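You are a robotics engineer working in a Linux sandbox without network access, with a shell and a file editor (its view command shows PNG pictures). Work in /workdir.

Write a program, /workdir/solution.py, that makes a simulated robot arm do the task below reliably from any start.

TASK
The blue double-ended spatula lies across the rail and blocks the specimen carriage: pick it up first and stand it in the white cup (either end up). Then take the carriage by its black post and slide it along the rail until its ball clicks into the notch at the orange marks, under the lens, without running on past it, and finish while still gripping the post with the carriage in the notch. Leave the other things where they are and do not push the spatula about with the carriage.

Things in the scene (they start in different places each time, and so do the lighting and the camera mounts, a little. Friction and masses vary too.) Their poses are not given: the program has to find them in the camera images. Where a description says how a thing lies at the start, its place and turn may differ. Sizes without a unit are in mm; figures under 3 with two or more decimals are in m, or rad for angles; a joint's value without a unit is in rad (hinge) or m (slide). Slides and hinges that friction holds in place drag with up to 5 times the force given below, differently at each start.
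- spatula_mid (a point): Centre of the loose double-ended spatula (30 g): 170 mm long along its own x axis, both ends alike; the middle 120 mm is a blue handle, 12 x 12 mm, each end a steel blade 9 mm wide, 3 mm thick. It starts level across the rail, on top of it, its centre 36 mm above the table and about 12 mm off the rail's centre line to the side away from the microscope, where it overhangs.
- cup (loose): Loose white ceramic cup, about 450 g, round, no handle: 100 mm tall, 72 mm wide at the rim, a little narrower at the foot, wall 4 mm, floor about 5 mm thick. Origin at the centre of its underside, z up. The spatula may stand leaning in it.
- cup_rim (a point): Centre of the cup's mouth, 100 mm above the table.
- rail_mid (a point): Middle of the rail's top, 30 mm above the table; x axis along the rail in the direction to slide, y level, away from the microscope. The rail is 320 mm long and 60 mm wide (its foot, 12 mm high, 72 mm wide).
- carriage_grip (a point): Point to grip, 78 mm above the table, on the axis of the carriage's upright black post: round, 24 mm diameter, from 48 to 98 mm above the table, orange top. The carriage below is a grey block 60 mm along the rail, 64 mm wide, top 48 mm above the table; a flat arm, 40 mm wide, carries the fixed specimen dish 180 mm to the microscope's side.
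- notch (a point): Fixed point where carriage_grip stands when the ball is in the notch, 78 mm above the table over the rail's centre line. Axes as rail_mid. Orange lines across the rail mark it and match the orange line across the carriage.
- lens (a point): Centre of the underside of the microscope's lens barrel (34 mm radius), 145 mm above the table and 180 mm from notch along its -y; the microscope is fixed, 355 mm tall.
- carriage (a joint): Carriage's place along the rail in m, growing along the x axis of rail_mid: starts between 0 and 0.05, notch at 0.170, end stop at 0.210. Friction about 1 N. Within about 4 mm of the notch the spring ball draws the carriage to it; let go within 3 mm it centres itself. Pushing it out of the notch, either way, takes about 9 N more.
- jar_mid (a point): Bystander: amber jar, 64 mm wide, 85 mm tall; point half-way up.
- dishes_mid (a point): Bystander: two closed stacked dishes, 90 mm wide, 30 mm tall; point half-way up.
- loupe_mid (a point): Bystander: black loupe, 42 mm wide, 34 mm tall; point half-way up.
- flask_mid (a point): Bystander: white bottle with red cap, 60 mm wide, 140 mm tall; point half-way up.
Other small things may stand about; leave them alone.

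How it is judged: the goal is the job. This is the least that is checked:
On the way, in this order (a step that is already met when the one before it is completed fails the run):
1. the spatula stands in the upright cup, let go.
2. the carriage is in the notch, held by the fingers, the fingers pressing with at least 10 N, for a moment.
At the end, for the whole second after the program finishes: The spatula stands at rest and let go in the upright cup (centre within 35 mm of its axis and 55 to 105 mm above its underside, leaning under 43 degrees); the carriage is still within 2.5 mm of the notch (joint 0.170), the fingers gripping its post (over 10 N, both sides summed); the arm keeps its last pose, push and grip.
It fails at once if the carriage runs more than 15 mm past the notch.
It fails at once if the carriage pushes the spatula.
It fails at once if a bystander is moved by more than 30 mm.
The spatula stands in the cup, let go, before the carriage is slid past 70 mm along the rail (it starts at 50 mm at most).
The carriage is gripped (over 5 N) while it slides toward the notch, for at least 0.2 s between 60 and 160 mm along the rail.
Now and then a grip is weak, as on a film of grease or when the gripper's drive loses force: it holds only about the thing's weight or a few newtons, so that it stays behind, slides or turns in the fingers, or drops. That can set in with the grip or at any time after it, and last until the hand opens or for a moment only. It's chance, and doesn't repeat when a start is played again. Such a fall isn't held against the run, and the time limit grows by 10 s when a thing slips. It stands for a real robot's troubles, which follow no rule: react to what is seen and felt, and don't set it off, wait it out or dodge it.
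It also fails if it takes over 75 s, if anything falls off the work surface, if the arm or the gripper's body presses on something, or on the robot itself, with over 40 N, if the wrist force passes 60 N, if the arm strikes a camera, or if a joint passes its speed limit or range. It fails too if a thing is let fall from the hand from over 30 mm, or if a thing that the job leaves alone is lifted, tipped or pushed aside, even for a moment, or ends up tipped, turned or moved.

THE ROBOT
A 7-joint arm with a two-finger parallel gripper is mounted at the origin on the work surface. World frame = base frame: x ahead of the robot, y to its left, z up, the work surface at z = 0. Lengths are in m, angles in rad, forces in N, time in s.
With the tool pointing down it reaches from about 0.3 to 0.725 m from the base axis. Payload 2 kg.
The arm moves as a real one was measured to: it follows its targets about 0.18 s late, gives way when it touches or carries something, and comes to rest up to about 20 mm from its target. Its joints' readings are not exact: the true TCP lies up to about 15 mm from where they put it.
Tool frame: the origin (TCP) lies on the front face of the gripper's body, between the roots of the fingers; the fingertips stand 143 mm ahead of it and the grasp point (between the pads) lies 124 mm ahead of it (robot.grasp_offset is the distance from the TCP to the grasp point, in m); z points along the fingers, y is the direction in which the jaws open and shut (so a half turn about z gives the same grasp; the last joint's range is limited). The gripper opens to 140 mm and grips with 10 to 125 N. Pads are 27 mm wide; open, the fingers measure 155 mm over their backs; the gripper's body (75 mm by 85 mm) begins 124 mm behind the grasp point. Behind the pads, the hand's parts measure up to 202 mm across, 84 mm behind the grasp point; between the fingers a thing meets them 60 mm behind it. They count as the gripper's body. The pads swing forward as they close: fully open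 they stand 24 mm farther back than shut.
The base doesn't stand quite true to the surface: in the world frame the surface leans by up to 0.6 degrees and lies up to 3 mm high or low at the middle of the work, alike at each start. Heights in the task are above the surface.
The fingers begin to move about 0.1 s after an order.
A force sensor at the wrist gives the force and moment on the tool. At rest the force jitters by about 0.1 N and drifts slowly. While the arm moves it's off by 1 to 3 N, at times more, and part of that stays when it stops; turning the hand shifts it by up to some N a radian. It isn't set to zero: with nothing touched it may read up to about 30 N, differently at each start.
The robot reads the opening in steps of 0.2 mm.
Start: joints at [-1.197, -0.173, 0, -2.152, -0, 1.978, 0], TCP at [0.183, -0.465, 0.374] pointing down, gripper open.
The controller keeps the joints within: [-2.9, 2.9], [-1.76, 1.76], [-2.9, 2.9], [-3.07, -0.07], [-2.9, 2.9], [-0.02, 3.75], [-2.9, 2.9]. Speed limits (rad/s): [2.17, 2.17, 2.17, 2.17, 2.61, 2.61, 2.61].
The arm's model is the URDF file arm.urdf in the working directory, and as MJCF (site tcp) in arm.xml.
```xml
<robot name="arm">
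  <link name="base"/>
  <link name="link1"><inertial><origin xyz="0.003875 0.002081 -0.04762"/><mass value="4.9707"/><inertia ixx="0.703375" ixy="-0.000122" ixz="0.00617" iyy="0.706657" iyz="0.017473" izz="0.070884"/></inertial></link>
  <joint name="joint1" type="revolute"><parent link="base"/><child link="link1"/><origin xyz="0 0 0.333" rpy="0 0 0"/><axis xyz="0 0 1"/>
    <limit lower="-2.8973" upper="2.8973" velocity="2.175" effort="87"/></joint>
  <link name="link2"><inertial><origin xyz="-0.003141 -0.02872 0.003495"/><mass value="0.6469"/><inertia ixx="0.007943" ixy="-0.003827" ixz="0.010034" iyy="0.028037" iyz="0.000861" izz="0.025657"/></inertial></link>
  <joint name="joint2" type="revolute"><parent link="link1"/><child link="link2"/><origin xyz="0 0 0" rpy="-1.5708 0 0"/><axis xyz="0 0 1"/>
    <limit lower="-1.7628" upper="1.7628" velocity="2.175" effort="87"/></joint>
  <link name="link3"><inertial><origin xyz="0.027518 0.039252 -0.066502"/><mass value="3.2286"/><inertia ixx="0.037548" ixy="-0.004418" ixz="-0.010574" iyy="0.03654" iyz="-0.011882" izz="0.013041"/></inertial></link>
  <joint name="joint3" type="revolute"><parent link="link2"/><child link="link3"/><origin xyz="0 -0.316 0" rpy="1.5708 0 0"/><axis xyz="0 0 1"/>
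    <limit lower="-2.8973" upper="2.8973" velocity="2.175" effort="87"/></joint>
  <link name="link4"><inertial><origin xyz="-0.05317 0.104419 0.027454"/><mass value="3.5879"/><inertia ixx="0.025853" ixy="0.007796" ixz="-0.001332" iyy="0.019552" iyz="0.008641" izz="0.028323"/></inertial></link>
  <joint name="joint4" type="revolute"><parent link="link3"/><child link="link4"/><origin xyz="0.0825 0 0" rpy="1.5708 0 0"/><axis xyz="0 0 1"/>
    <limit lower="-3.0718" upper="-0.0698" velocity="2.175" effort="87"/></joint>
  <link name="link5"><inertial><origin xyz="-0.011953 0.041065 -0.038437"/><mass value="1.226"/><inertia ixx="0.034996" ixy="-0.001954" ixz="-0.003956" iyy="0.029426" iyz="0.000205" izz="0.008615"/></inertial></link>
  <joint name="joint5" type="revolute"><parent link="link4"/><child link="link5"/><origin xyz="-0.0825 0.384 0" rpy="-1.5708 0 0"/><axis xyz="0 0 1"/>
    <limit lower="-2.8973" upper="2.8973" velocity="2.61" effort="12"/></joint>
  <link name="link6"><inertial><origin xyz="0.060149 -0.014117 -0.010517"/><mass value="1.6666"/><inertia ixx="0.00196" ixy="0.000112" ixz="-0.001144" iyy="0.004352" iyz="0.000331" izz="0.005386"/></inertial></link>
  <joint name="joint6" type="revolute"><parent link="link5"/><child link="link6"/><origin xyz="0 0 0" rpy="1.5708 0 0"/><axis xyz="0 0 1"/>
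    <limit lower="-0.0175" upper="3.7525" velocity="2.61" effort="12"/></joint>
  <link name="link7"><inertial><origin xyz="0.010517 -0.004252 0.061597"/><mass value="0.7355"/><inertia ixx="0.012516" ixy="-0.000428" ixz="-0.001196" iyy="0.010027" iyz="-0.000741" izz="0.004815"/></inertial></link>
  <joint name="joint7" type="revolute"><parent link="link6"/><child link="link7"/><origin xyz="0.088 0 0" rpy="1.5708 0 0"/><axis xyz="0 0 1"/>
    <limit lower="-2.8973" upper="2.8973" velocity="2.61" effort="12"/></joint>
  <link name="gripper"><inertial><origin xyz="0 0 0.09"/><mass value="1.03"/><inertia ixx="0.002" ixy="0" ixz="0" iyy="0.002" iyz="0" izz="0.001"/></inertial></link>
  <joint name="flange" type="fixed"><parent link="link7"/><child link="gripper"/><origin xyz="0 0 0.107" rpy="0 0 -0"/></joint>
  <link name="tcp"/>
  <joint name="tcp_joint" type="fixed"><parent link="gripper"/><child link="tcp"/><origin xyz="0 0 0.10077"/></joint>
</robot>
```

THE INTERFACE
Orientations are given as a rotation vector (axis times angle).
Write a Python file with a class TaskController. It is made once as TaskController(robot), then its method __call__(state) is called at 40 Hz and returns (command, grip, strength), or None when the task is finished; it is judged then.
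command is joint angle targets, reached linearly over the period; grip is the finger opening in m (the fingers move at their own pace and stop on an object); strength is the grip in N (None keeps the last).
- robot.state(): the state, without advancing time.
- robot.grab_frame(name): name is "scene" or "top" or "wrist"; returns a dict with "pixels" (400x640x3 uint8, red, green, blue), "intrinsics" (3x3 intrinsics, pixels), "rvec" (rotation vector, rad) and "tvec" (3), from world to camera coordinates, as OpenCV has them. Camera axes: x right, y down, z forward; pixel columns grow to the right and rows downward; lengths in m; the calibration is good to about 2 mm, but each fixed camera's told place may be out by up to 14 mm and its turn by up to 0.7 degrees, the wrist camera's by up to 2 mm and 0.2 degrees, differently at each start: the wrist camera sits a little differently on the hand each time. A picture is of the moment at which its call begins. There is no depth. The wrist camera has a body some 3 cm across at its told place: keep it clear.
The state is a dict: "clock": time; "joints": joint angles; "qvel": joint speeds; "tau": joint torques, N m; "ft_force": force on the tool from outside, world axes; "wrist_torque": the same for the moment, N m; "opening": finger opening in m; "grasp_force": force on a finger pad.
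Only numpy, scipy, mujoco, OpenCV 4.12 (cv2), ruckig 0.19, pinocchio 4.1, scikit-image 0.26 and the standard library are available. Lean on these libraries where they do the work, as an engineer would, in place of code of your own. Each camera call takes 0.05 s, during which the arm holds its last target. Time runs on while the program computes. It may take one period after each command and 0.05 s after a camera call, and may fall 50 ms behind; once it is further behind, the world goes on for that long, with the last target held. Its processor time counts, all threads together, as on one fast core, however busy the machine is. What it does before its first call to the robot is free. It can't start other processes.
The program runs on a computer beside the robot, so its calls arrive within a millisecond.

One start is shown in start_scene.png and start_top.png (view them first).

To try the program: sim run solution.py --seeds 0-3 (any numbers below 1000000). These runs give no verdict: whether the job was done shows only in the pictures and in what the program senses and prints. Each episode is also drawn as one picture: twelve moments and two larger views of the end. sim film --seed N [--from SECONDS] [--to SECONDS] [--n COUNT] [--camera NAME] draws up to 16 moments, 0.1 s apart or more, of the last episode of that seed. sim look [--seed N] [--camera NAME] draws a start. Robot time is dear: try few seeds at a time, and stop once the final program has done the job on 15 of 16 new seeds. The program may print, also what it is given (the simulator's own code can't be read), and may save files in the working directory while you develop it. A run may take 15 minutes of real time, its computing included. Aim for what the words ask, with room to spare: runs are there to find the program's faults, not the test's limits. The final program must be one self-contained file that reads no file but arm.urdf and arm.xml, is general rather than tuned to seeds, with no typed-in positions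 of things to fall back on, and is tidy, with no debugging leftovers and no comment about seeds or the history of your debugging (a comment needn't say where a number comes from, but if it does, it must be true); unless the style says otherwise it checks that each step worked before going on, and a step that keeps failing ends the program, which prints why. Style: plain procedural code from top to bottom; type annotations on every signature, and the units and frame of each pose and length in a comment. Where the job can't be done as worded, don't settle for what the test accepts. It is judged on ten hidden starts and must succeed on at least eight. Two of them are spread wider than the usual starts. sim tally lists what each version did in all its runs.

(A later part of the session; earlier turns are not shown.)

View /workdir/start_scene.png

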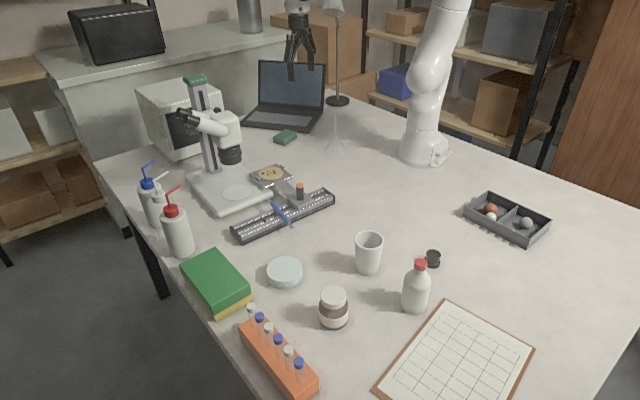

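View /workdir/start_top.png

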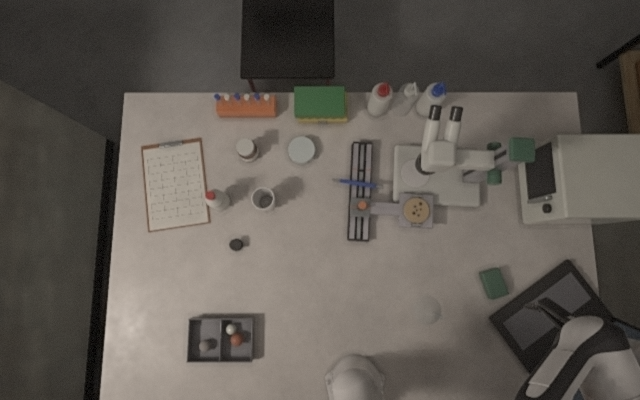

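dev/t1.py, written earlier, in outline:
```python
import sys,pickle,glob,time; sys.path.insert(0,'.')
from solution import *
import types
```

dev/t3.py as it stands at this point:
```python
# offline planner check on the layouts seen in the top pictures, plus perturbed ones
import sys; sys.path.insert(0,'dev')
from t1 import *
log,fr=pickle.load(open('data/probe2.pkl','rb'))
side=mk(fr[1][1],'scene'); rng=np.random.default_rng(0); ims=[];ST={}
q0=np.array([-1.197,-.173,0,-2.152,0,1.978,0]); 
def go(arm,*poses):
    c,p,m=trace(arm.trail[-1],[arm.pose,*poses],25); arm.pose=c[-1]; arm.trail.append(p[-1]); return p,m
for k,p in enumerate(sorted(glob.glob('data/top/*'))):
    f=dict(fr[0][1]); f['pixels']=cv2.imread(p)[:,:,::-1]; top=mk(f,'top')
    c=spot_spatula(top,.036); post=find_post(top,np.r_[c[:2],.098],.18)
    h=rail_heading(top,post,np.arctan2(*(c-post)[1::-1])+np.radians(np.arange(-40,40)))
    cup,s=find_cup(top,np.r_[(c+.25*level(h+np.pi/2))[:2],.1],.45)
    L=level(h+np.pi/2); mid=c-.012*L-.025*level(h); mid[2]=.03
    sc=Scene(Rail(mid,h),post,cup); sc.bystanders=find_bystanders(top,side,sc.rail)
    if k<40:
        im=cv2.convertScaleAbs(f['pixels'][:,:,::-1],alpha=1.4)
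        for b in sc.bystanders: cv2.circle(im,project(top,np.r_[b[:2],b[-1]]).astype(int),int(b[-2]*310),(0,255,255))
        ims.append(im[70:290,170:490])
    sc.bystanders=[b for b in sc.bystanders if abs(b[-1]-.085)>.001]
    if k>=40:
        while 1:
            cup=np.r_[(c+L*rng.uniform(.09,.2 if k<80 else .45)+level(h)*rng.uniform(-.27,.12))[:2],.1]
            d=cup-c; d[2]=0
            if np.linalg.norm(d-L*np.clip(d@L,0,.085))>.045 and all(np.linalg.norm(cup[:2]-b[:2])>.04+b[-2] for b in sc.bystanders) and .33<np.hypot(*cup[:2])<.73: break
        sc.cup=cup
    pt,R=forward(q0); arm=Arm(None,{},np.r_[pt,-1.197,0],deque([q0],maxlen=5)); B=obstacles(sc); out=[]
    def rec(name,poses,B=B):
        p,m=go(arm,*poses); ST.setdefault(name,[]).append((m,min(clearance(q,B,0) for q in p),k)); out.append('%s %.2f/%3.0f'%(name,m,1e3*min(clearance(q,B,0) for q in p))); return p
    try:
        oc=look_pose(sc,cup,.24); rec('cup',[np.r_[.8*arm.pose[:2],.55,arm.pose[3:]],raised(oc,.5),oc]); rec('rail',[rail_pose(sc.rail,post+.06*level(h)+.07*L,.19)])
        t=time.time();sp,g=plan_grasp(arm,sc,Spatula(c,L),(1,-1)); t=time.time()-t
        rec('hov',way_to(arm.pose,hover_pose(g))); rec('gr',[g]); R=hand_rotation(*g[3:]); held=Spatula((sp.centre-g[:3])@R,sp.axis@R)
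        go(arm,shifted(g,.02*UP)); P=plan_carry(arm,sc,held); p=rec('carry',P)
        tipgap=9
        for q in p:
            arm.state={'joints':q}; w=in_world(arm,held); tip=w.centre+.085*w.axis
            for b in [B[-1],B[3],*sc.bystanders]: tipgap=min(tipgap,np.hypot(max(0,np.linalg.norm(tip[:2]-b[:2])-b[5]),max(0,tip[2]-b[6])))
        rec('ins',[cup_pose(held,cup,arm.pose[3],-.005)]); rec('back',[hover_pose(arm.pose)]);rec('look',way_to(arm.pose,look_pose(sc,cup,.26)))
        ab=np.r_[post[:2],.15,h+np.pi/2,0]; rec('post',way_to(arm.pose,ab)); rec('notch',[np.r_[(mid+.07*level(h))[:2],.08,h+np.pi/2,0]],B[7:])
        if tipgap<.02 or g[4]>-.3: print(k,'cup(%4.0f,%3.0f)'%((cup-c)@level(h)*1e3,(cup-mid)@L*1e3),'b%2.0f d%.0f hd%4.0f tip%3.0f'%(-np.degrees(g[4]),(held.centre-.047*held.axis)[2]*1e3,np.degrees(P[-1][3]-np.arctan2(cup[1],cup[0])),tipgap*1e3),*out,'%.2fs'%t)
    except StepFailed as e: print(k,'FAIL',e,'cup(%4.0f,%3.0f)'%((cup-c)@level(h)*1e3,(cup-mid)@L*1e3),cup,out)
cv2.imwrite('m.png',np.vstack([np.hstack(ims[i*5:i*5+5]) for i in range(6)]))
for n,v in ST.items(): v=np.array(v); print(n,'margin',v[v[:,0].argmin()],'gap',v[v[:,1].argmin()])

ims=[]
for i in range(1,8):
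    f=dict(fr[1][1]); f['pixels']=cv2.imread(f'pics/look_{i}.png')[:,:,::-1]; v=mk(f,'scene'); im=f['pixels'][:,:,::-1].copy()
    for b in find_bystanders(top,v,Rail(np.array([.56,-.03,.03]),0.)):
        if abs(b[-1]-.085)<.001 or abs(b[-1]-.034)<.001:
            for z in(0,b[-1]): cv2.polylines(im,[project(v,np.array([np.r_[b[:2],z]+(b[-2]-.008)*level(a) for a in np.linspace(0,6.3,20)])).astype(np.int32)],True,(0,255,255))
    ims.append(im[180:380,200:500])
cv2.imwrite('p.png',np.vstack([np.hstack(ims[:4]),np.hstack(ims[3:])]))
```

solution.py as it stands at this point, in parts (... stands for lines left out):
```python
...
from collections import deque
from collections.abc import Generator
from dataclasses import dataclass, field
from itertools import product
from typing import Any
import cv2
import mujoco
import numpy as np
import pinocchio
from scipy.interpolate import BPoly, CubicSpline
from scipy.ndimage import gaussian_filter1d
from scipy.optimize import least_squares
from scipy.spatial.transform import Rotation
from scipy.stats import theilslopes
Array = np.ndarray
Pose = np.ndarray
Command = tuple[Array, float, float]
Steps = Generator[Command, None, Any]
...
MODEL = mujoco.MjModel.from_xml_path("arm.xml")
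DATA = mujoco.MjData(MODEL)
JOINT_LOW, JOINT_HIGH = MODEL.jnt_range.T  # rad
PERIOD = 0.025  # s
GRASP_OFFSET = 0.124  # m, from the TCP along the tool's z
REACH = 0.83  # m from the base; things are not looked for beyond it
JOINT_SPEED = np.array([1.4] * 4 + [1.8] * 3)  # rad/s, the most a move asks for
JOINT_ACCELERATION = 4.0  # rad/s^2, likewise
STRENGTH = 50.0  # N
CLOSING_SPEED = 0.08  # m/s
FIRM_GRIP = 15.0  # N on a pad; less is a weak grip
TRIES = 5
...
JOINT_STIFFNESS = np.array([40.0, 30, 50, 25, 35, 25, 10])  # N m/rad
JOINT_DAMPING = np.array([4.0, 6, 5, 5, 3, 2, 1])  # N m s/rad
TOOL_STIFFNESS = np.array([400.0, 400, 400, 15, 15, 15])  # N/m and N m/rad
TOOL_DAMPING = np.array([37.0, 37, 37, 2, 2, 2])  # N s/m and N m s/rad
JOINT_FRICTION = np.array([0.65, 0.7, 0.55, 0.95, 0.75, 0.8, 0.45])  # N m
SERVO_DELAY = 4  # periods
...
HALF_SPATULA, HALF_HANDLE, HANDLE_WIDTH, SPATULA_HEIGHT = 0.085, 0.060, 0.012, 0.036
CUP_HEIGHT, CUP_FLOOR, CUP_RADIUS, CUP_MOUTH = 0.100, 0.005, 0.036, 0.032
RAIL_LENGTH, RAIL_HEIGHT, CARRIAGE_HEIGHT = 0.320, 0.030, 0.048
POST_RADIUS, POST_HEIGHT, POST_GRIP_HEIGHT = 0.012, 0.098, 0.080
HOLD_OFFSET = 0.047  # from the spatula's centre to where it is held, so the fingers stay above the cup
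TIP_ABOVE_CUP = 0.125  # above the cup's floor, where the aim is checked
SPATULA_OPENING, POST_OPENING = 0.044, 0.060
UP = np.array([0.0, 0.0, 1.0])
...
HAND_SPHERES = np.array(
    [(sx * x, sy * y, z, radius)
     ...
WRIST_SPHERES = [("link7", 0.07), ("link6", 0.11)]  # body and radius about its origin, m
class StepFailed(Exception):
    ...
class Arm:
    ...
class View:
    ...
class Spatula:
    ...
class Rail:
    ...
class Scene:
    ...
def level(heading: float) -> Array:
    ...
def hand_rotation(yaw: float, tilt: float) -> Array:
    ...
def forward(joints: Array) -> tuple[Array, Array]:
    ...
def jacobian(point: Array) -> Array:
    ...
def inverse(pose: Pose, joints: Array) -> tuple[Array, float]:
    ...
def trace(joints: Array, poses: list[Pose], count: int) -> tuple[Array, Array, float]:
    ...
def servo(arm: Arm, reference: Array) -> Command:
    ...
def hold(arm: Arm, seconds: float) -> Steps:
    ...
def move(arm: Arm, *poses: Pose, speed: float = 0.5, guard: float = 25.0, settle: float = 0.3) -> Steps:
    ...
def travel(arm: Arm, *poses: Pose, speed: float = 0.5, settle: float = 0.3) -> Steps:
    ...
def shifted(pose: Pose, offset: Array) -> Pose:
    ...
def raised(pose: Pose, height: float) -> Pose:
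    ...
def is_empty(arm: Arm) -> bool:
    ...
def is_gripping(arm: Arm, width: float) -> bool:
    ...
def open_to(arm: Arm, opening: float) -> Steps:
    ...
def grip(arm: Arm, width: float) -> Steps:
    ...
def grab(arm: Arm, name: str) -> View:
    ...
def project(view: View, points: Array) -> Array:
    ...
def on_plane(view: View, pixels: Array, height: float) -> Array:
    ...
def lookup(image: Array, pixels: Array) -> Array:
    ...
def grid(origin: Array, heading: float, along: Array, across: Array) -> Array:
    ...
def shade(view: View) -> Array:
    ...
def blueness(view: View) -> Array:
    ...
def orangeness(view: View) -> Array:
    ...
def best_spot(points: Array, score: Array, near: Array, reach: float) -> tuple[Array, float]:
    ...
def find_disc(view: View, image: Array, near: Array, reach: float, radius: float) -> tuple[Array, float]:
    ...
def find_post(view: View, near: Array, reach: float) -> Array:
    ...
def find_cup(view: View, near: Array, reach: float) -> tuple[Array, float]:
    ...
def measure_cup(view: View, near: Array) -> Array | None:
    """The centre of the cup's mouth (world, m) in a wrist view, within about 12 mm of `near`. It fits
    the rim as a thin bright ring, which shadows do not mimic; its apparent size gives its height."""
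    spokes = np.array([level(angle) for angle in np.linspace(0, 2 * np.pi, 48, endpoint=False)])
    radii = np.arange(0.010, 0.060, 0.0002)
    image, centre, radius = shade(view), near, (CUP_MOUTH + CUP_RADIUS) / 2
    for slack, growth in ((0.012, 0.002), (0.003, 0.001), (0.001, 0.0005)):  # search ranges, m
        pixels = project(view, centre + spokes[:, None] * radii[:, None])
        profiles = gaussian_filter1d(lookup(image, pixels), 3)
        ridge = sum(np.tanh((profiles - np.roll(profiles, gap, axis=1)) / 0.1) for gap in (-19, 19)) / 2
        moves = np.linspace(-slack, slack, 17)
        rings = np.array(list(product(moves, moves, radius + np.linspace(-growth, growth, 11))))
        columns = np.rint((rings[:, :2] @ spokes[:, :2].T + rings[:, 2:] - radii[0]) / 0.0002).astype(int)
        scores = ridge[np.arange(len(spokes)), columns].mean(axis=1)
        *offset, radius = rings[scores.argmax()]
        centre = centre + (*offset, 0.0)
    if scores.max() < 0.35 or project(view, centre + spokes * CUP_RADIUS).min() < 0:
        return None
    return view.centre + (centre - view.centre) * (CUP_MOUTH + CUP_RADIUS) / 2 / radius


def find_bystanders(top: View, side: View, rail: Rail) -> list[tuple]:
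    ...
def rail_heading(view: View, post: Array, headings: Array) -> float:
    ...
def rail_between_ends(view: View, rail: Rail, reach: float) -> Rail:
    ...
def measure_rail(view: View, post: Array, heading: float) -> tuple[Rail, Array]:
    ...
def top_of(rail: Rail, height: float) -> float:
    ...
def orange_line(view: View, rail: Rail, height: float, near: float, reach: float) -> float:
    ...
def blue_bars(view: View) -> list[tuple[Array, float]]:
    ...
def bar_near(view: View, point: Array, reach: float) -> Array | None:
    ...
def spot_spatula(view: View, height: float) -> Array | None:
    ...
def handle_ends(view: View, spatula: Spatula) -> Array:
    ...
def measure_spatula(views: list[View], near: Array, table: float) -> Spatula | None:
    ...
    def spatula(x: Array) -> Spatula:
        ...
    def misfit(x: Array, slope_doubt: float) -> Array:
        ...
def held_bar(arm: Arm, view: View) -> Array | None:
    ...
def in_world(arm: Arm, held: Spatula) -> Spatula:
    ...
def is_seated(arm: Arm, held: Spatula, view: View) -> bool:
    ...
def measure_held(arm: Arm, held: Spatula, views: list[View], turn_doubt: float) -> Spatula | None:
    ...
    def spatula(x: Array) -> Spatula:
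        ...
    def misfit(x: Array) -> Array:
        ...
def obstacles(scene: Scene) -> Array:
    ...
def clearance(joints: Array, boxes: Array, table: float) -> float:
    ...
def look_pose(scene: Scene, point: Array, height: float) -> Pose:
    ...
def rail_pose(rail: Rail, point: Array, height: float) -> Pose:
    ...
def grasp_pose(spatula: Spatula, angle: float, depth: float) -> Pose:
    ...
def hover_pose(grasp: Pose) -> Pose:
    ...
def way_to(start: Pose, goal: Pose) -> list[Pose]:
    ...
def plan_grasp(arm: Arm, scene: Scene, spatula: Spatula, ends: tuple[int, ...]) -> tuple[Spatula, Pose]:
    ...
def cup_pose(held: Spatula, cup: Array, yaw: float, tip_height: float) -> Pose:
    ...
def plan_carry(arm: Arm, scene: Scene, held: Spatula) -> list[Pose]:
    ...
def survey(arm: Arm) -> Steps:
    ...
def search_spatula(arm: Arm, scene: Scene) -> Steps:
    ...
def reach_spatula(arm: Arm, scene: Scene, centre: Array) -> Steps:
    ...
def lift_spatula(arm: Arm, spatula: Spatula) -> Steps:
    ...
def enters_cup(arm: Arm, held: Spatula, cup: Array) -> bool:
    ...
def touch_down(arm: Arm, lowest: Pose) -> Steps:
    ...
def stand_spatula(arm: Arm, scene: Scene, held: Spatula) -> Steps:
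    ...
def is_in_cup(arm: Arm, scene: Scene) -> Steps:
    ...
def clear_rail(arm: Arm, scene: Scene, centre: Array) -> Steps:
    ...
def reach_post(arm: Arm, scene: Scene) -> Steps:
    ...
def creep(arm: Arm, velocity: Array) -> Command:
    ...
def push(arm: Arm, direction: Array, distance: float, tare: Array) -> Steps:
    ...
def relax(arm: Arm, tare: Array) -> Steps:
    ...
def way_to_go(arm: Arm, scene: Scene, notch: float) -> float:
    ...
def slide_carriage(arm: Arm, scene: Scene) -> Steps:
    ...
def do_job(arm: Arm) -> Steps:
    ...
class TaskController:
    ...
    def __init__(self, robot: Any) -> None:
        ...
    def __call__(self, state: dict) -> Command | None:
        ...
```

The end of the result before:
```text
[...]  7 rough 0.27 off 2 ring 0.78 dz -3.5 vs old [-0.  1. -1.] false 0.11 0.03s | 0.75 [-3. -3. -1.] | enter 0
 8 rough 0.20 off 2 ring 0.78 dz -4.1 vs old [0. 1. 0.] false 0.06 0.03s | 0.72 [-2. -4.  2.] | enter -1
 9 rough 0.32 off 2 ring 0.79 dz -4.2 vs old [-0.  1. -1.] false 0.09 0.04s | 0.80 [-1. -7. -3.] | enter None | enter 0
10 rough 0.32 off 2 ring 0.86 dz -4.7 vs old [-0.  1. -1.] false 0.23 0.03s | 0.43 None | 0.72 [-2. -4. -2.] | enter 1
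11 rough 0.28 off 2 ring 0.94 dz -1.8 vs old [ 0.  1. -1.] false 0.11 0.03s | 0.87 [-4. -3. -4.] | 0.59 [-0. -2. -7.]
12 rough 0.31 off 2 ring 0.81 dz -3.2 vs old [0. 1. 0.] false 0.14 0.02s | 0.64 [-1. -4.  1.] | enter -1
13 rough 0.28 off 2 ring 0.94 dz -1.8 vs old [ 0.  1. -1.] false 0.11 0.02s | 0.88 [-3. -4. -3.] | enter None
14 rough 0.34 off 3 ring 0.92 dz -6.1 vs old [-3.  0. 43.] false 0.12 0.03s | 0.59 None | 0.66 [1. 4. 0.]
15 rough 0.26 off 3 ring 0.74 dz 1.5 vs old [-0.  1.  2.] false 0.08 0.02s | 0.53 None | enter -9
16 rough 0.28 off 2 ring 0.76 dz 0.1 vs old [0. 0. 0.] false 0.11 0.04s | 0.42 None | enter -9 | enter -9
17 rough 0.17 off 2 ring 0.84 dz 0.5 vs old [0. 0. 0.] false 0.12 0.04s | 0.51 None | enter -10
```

```bash
cd /workdir; sed -i 's/scores.max() < 0.35/scores.max() < 0.45/' solution.py; sed -i "s/'data\/top\/\*'))/'data\/top\/*'))*3/" dev/t3.py; python dev/t3.py | cut -c1-150; F="grep -v -e bystanders -e measure_rail -e plan_carry -e way_to_go"; echo "plan_carry 0.75 0.02 0.5 0" > dev/mode.txt; sim run dev/fault.py --seeds 12,13 | $F; echo "plan_carry 2.1 0.02 0.5 0" > dev/mode.txt; sim run dev/fault.py --seeds 16,17 | $F
```

```text
57 cup(  77,145) b15 d4 hd -45 tip 30 cup 0.92/125 rail 0.95/ 90 hov 0.95/ 45 gr 0.88/  5 carry 0.59/ 14 ins 0.55/ 10 back 0.55/ 10 look 0.55/ 83 post
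61 cup(  41,152) b15 d4 hd  45 tip 30 cup 0.92/123 rail 0.88/ 86 hov 0.88/ 37 gr 0.70/  6 carry 0.67/ 15 ins 0.43/ 10 back 0.43/ 10 look 0.59/ 60 post
64 cup( -44,112) b 5 d17 hd-105 tip  7 cup 0.92/123 rail 0.88/ 71 hov 0.88/ 17 gr 0.67/  6 carry 0.52/ 11 ins 0.39/ 15 back 0.39/ 15 look 0.49/ 81 pos
73 cup( -60,131) b 5 d14 hd  75 tip 30 cup 0.87/123 rail 0.84/ 71 hov 0.83/ 39 gr 0.60/  5 carry 0.49/ 10 ins 0.25/ 14 back 0.25/ 14 look 0.36/ 66 pos
86 cup(  51,118) b 5 d17 hd -90 tip 16 cup 0.92/126 rail 0.99/ 89 hov 0.98/ 17 gr 0.77/  6 carry 0.80/ 11 ins 0.51/ 15 back -1.00/ 15 look -1.00/ 79 p
94 cup(  -9,153) b15 d4 hd  45 tip 30 cup 0.92/123 rail 0.94/ 78 hov 0.91/ 39 gr 0.70/  8 carry 0.66/ 14 ins 0.39/ 10 back 0.39/ 10 look 0.56/ 83 post
98 cup(-194,344) b35 d4 hd  60 tip 14 cup 0.91/124 rail 1.03/ 54 hov 0.51/ 86 gr 0.51/ 10 carry 0.78/ 23 ins 0.82/ 10 back 0.82/ 10 look 0.93/ 69 post
108 cup( -44,135) b 5 d4 hd -60 tip 30 cup 0.92/123 rail 0.96/ 73 hov 0.95/ 31 gr 0.73/  3 carry 0.58/  8 ins 0.34/ 11 back 0.34/ 11 look 0.44/ 77 pos
110 cup(  56,125) b 5 d17 hd -60 tip 24 cup 0.92/123 rail 0.94/ 81 hov 0.93/ 17 gr 0.71/  6 carry 0.63/ 11 ins 0.39/ 15 back 0.39/ 15 look 0.49/ 77 po
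118 cup(   4,152) b15 d4 hd  45 tip 30 cup 0.92/123 rail 0.76/ 81 hov 0.76/ 39 gr 0.67/  8 carry 0.61/ 14 ins 0.37/ 10 back 0.37/ 10 look 0.51/ 83 pos
cup margin [ 0.4954  0.1228 44.    ] gap [0.9186 0.081  9.    ]
rail margin [ 0.4954  0.0898 44.    ] gap [ 1.0274  0.0536 98.    ]
hov margin [ 0.3882  0.0896 74.    ] gap [ 0.9781  0.017  86.    ]
gr margin [  0.3882   0.0099 114.    ] gap [  0.7342   0.0029 108.    ]
carry margin [ 0.3888  0.0231 34.    ] gap [  0.5844   0.0076 108.    ]
ins margin [ 0.2533  0.0144 73.    ] gap [ 0.5455  0.0041 58.    ]
back margin [-1.      0.0154 86.    ] gap [ 0.5455  0.0041 58.    ]
look margin [-1.      0.0789 86.    ] gap [ 0.5648  0.0561 68.    ]
post margin [  0.5146   0.0344 113.    ] gap [ 0.8261  0.0343 83.    ]
notch margin [ 0.5263  0.025  38.    ] gap [ 0.8781  0.0237 71.    ]
seed 12: ran (49.94 s, 1.64 s of it while the program computed)
  peaks (forces smoothed over 0.04 s; joint_speed as a share of its limit): {'wrist_N': 7.42, 'joint_speed': 0.65}
  printed:
      5.4 measure_cup -> [0.508  0.2243 0.102 ]
      7.0 measure_spatula -> ([ 0.6209 -0.0814  0.0422], [ 0.0111  0.9999 -0.0001])
      7.0 plan_grasp -> (([ 0.6209 -0.0814  0.0422], [-0.0111 -0.9999  0.0001]), [ 0.6215 -0.0312  0.0467  1.5597 -0.6109])
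      9.5 measure_spatula -> ([ 0.6208 -0.0779  0.0403], [0.0085 1.     0.0004])
      9.5 plan_grasp -> (([ 0.6208 -0.0779  0.0403], [-0.0085 -1.     -0.0004]), [ 0.6213 -0.0286  0.0436  1.5623 -0.6104])
    The grip is weak: gripping again.
     13.8 measure_held -> ([-0.0379  0.0013  0.0311], [-0.818   0.      0.5752])
    FAULT at 15.2
     14.4 is_seated -> True
    The spatula is not in the cup.
     18.8-21.0 is_in_cup -> False
     21.0-22.6 search_spatula -> [0.6662 0.024  0.0281]
     22.6 measure_spatula -> ([0.671  0.0241 0.0115], [-0.6903  0.7235 -0.0002])
     22.6 plan_grasp -> (([0.671  0.0241 0.0115], [ 0.6903 -0.7235  0.0002]), [ 0.6341  0.0628  0.0293  2.3327 -0.3493])
     24.9 measure_spatula -> ([0.6694 0.0288 0.0121], [-0.6919  0.722  -0.0001])
     24.9 plan_grasp -> (([0.6694 0.0288 0.0121], [ 0.6919 -0.722   0.0001]), [ 0.6324  0.0674  0.03    2.3349 -0.3492])
     28.2 measure_held -> ([-0.0426  0.0008  0.0332], [-0.9386  0.      0.3451])
     28.8 is_seated -> True
     31.5 measure_cup -> None
     31.5 is_seated -> True
     33.5 enters_cup -> True
     35.1 GUARD 3.0 at [0.5058 0.2258 0.1362 2.2484 0.9916] short by [ 0.0001 -0.0001 -0.0006]
     36.6-38.5 is_in_cup -> True
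     38.5-42.1 reach_post -> 0.0689
    Done: the carriage is held 1.5 mm from the marks.
    saved run 18
seed 13: ran (51.8 s, 1.4 s of it while the program computed)
  peaks (forces smoothed over 0.04 s; joint_speed as a share of its limit): {'wrist_N': 5.67, 'joint_speed': 0.69}
  printed:
      5.4 measure_cup -> [0.6216 0.3278 0.106 ]
      6.7 measure_spatula -> ([0.5988 0.0861 0.0399], [-0.0807  0.9967 -0.0001])
      6.7 plan_grasp -> (([0.5988 0.0861 0.0399], [ 0.0807 -0.9967  0.0001]), [ 0.5948  0.1352  0.0432  1.6516 -0.6109])
      9.0 measure_spatula -> ([0.598  0.0885 0.0374], [-0.084   0.9965  0.0005])
      9.0 plan_grasp -> (([0.598  0.0885 0.0374], [ 0.084  -0.9965 -0.0005]), [ 0.5938  0.1376  0.0407  1.6549 -0.6104])
     12.2 measure_held -> ([-0.038  -0.0004  0.0305], [-0.819   0.      0.5738])
    FAULT at 13.5833
     12.8 is_seated -> True
    The spatula is not in the cup.
     16.7-18.5 is_in_cup -> False
     18.5-20.0 search_spatula -> [0.5594 0.1734 0.0259]
     20.0 measure_spatula -> ([0.562  0.1749 0.0194], [ 0.1145  0.9758 -0.1864])
     20.0 plan_grasp -> (([0.562  0.1749 0.0194], [ 0.1145  0.9758 -0.1864]), [ 0.5565  0.128   0.0321 -1.6877 -0.2488])
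     24.4 measure_spatula -> ([0.5635 0.1709 0.0165], [-0.1183 -0.9764  0.1807])
     24.4 plan_grasp -> (([0.5635 0.1709 0.0165], [ 0.1183  0.9764 -0.1807]), [ 0.5578  0.124   0.0288 -1.6914 -0.2546])
     27.9 measure_held -> ([-0.045  -0.0005  0.0215], [-0.9064  0.      0.4225])
     28.5 is_seated -> True
     31.6 measure_cup -> None
     31.6 is_seated -> True
     33.6 enters_cup -> True
     35.1 GUARD 3.0 at [ 0.6337  0.3141  0.137  -0.8238  0.9077] short by [-0.0004  0.0004 -0.0025]
     36.5-41.0 is_in_cup -> True
     41.0-44.3 reach_post -> 0.0690
    Done: the carriage is held 0.9 mm from the marks.
    saved run 19
seed 12 drawn, picture: /workdir/pics/film_22_12.png
seed 13 drawn, picture: /workdir/pics/film_22_13.png
2 run
seed 16: ran (29.92 s, 0.77 s of it while the program computed)
  peaks (forces smoothed over 0.04 s; joint_speed as a share of its limit): {'wrist_N': 5.24, 'joint_speed': 0.65}
  printed:
      4.5 measure_cup -> [0.5157 0.1442 0.103 ]
      5.6 measure_spatula -> ([ 0.6147 -0.0075  0.04  ], [ 0.2111  0.9775 -0.0002])
      5.6 plan_grasp -> (([ 0.6147 -0.0075  0.04  ], [-0.2111 -0.9775  0.0002]), [ 0.6257  0.0432  0.047   1.3581 -0.6111])
      7.7 measure_spatula -> ([ 0.6131 -0.0064  0.0389], [0.2095 0.9778 0.0004])
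      7.7 plan_grasp -> (([ 0.6131 -0.0064  0.0389], [-0.2095 -0.9778 -0.0004]), [ 0.6234  0.0418  0.0422  1.3597 -0.6105])
     10.8 measure_held -> ([-0.0382  0.0007  0.0312], [-0.818   0.      0.5752])
    FAULT at 13.525
     11.4 is_seated -> True
    The spatula has shifted in the fingers: aiming anew.
     13.8 measure_cup -> [0.513  0.1379 0.103 ]
     13.8 is_seated -> False
     13.8 measure_held -> ([-0.0454 -0.0002  0.0149], [-0.9703  0.      0.2418])
     16.3-18.6 is_in_cup -> True
     18.6-21.5 reach_post -> 0.0685
    Done: the carriage is held 1.0 mm from the marks.
    saved run 20
seed 17: ran (49.33 s, 0.72 s of it while the program computed)
  peaks (forces smoothed over 0.04 s; joint_speed as a share of its limit): {'wrist_N': 7.68, 'joint_speed': 0.67}
  printed:
      6.2 measure_cup -> [0.4019 0.3244 0.103 ]
      8.2 measure_spatula -> ([ 0.607  -0.037   0.0423], [-0.0599  0.9982  0.0002])
      8.2 plan_grasp -> (([ 0.607  -0.037   0.0423], [ 0.0599 -0.9982 -0.0002]), [ 0.604   0.0122  0.0456  1.6307 -0.6106])
     10.3 measure_spatula -> ([ 0.6066 -0.0335  0.0403], [-0.0639  0.998   0.0008])
     10.3 plan_grasp -> (([ 0.6066 -0.0335  0.0403], [ 0.0639 -0.998  -0.0008]), [ 0.6035  0.0157  0.0436  1.6348 -0.6101])
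     13.5 measure_held -> ([-0.0375  0.0012  0.0307], [-0.818   0.      0.5753])
    FAULT at 16.2167
     14.1 is_seated -> True
    The spatula is not in the cup.
     18.9-21.1 is_in_cup -> False
     21.1-22.6 search_spatula -> [0.4382 0.4713 0.0278]
     22.6 measure_spatula -> ([0.4362 0.499  0.0091], [-0.3131  0.9497  0.0004])
     22.6 plan_grasp -> (([0.4362 0.499  0.0091], [ 0.3131 -0.9497 -0.0004]), [ 0.4194  0.5498  0.0269  1.8893 -0.3487])
     24.4 measure_spatula -> ([0.4336 0.4994 0.0098], [-0.3118  0.9501  0.0002])
     24.4 plan_grasp -> (([0.4336 0.4994 0.0098], [ 0.3118 -0.9501 -0.0002]), [ 0.417   0.5502  0.0276  1.8879 -0.3488])
     27.8 measure_held -> ([-0.0436  0.0007  0.034 ], [-0.9391  0.      0.3437])
     28.4 is_seated -> True
     30.9 measure_cup -> None
     30.9 is_seated -> True
     33.0 enters_cup -> True
     35.9-37.8 is_in_cup -> True
     37.8-41.6 reach_post -> 0.0687
    Done: the carriage is held 0.5 mm from the marks.
    saved run 21
seed 16 drawn, picture: /workdir/pics/film_24_16.png
seed 17 drawn, picture: /workdir/pics/film_24_17.png
2 run
```

```bash
cd /workdir; cat > dev/t10.py <<'E'
import sys,re; sys.path.insert(0,'dev')
from t1 import *
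for r in range(len(glob.glob('data/runs/*'))):
    log,fr,EV,sh=pickle.load(open(f'data/runs/{r}.pkl','rb'))
    ev=[e for e in EV if 'measure_rail' in e]
    if len(ev)<2: continue
    t=float(ev[-1].split()[0]); n=[float(x) for x in re.findall(r'-?\d+\.\d+',ev[-1])[1:]]; rail=Rail(np.array(n[:3]),n[3]); d=level(rail.heading)
    W=[(mk(f,'wrist'),st) for nme,f,st in fr if nme=='wrist' and st['clock']>t-.06]
    n0=orange_line(W[0][0],rail,.03,.069,.02); rr=rail_between_ends(W[1][0],rail,.005); n1=orange_line(W[1][0],rr,.03,.069,.02)
    v,st=W[-1]; rr=rail_between_ends(v,rail,.005); c=orange_line(v,rr,.048,.069,.02)
    tare=np.mean([l[0]['ft_force'] for l in log if l[0]['opening']>.0595][-10:-5],0); x=np.array([forward(l[0]['joints'])[0]@d for l in log[-130:]]); x-=x[-1]; F=np.array([(l[0]['ft_force']-tare)@d for l in log[-130:]])
    print(r,'marks hover %.1f low %.1f | carriage end %.1f | drag %.1f dip %.1f peak %.1f over %.1f'%(n0*1e3,n1*1e3,c*1e3,-np.median(F[(x>-.02)&(x<-.006)]),-F[(x>-.004)&(x<-.0003)].max(),-np.convolve(F,np.ones(4)/4,'same')[x>-.0003].min(),x.max()*1e3))
E
python dev/t10.py
```

```text
0 marks hover 68.9 low 68.6 | carriage end 68.1 | drag 6.2 dip 0.4 peak 13.1 over 0.6
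1 marks hover 68.5 low 68.3 | carriage end 67.8 | drag 3.4 dip -1.9 peak 5.2 over 0.3
2 marks hover 68.8 low 68.5 | carriage end 67.8 | drag 2.5 dip -2.2 peak 3.8 over 0.2
3 marks hover 68.6 low 68.0 | carriage end 67.5 | drag 6.2 dip 0.5 peak 7.7 over 0.4
4 marks hover 68.8 low 68.6 | carriage end 68.2 | drag 4.7 dip 0.5 peak 5.8 over 0.3
5 marks hover 68.7 low 68.4 | carriage end 67.9 | drag 3.7 dip -1.9 peak 4.9 over 0.3
6 marks hover 68.9 low 68.7 | carriage end 68.2 | drag 6.3 dip 1.3 peak 7.8 over 0.4
7 marks hover 68.6 low 68.2 | carriage end 67.6 | drag 5.2 dip 0.4 peak 6.4 over 0.3
8 marks hover 68.5 low 68.2 | carriage end 67.4 | drag 5.3 dip 0.6 peak 6.3 over 0.3
9 marks hover 69.0 low 68.6 | carriage end 68.2 | drag 5.8 dip 1.1 peak 7.6 over 0.3
10 marks hover 68.7 low 68.3 | carriage end 67.9 | drag 6.3 dip 0.8 peak 7.7 over 0.4
12 marks hover 68.6 low 68.3 | carriage end 67.6 | drag 4.3 dip -1.0 peak 5.0 over 2.0
13 marks hover 68.6 low 68.5 | carriage end 68.1 | drag 5.5 dip 0.9 peak 7.2 over 0.4
15 marks hover 68.4 low 68.1 | carriage end 67.6 | drag 3.5 dip -0.8 peak 4.7 over 0.3
17 marks hover 68.6 low 68.0 | carriage end 67.4 | drag 5.5 dip 0.3 peak 6.5 over 0.4
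18 marks hover 68.9 low 68.4 | carriage end 67.6 | drag 6.0 dip 1.8 peak 7.4 over 0.3
19 marks hover 69.0 low 68.5 | carriage end 68.0 | drag 4.5 dip 0.5 peak 5.6 over 0.3
20 marks hover 68.4 low 68.1 | carriage end 67.6 | drag 3.8 dip -0.5 peak 5.1 over 0.3
21 marks hover 68.7 low 68.3 | carriage end 68.2 | drag 6.1 dip 1.4 peak 7.6 over 0.4
```

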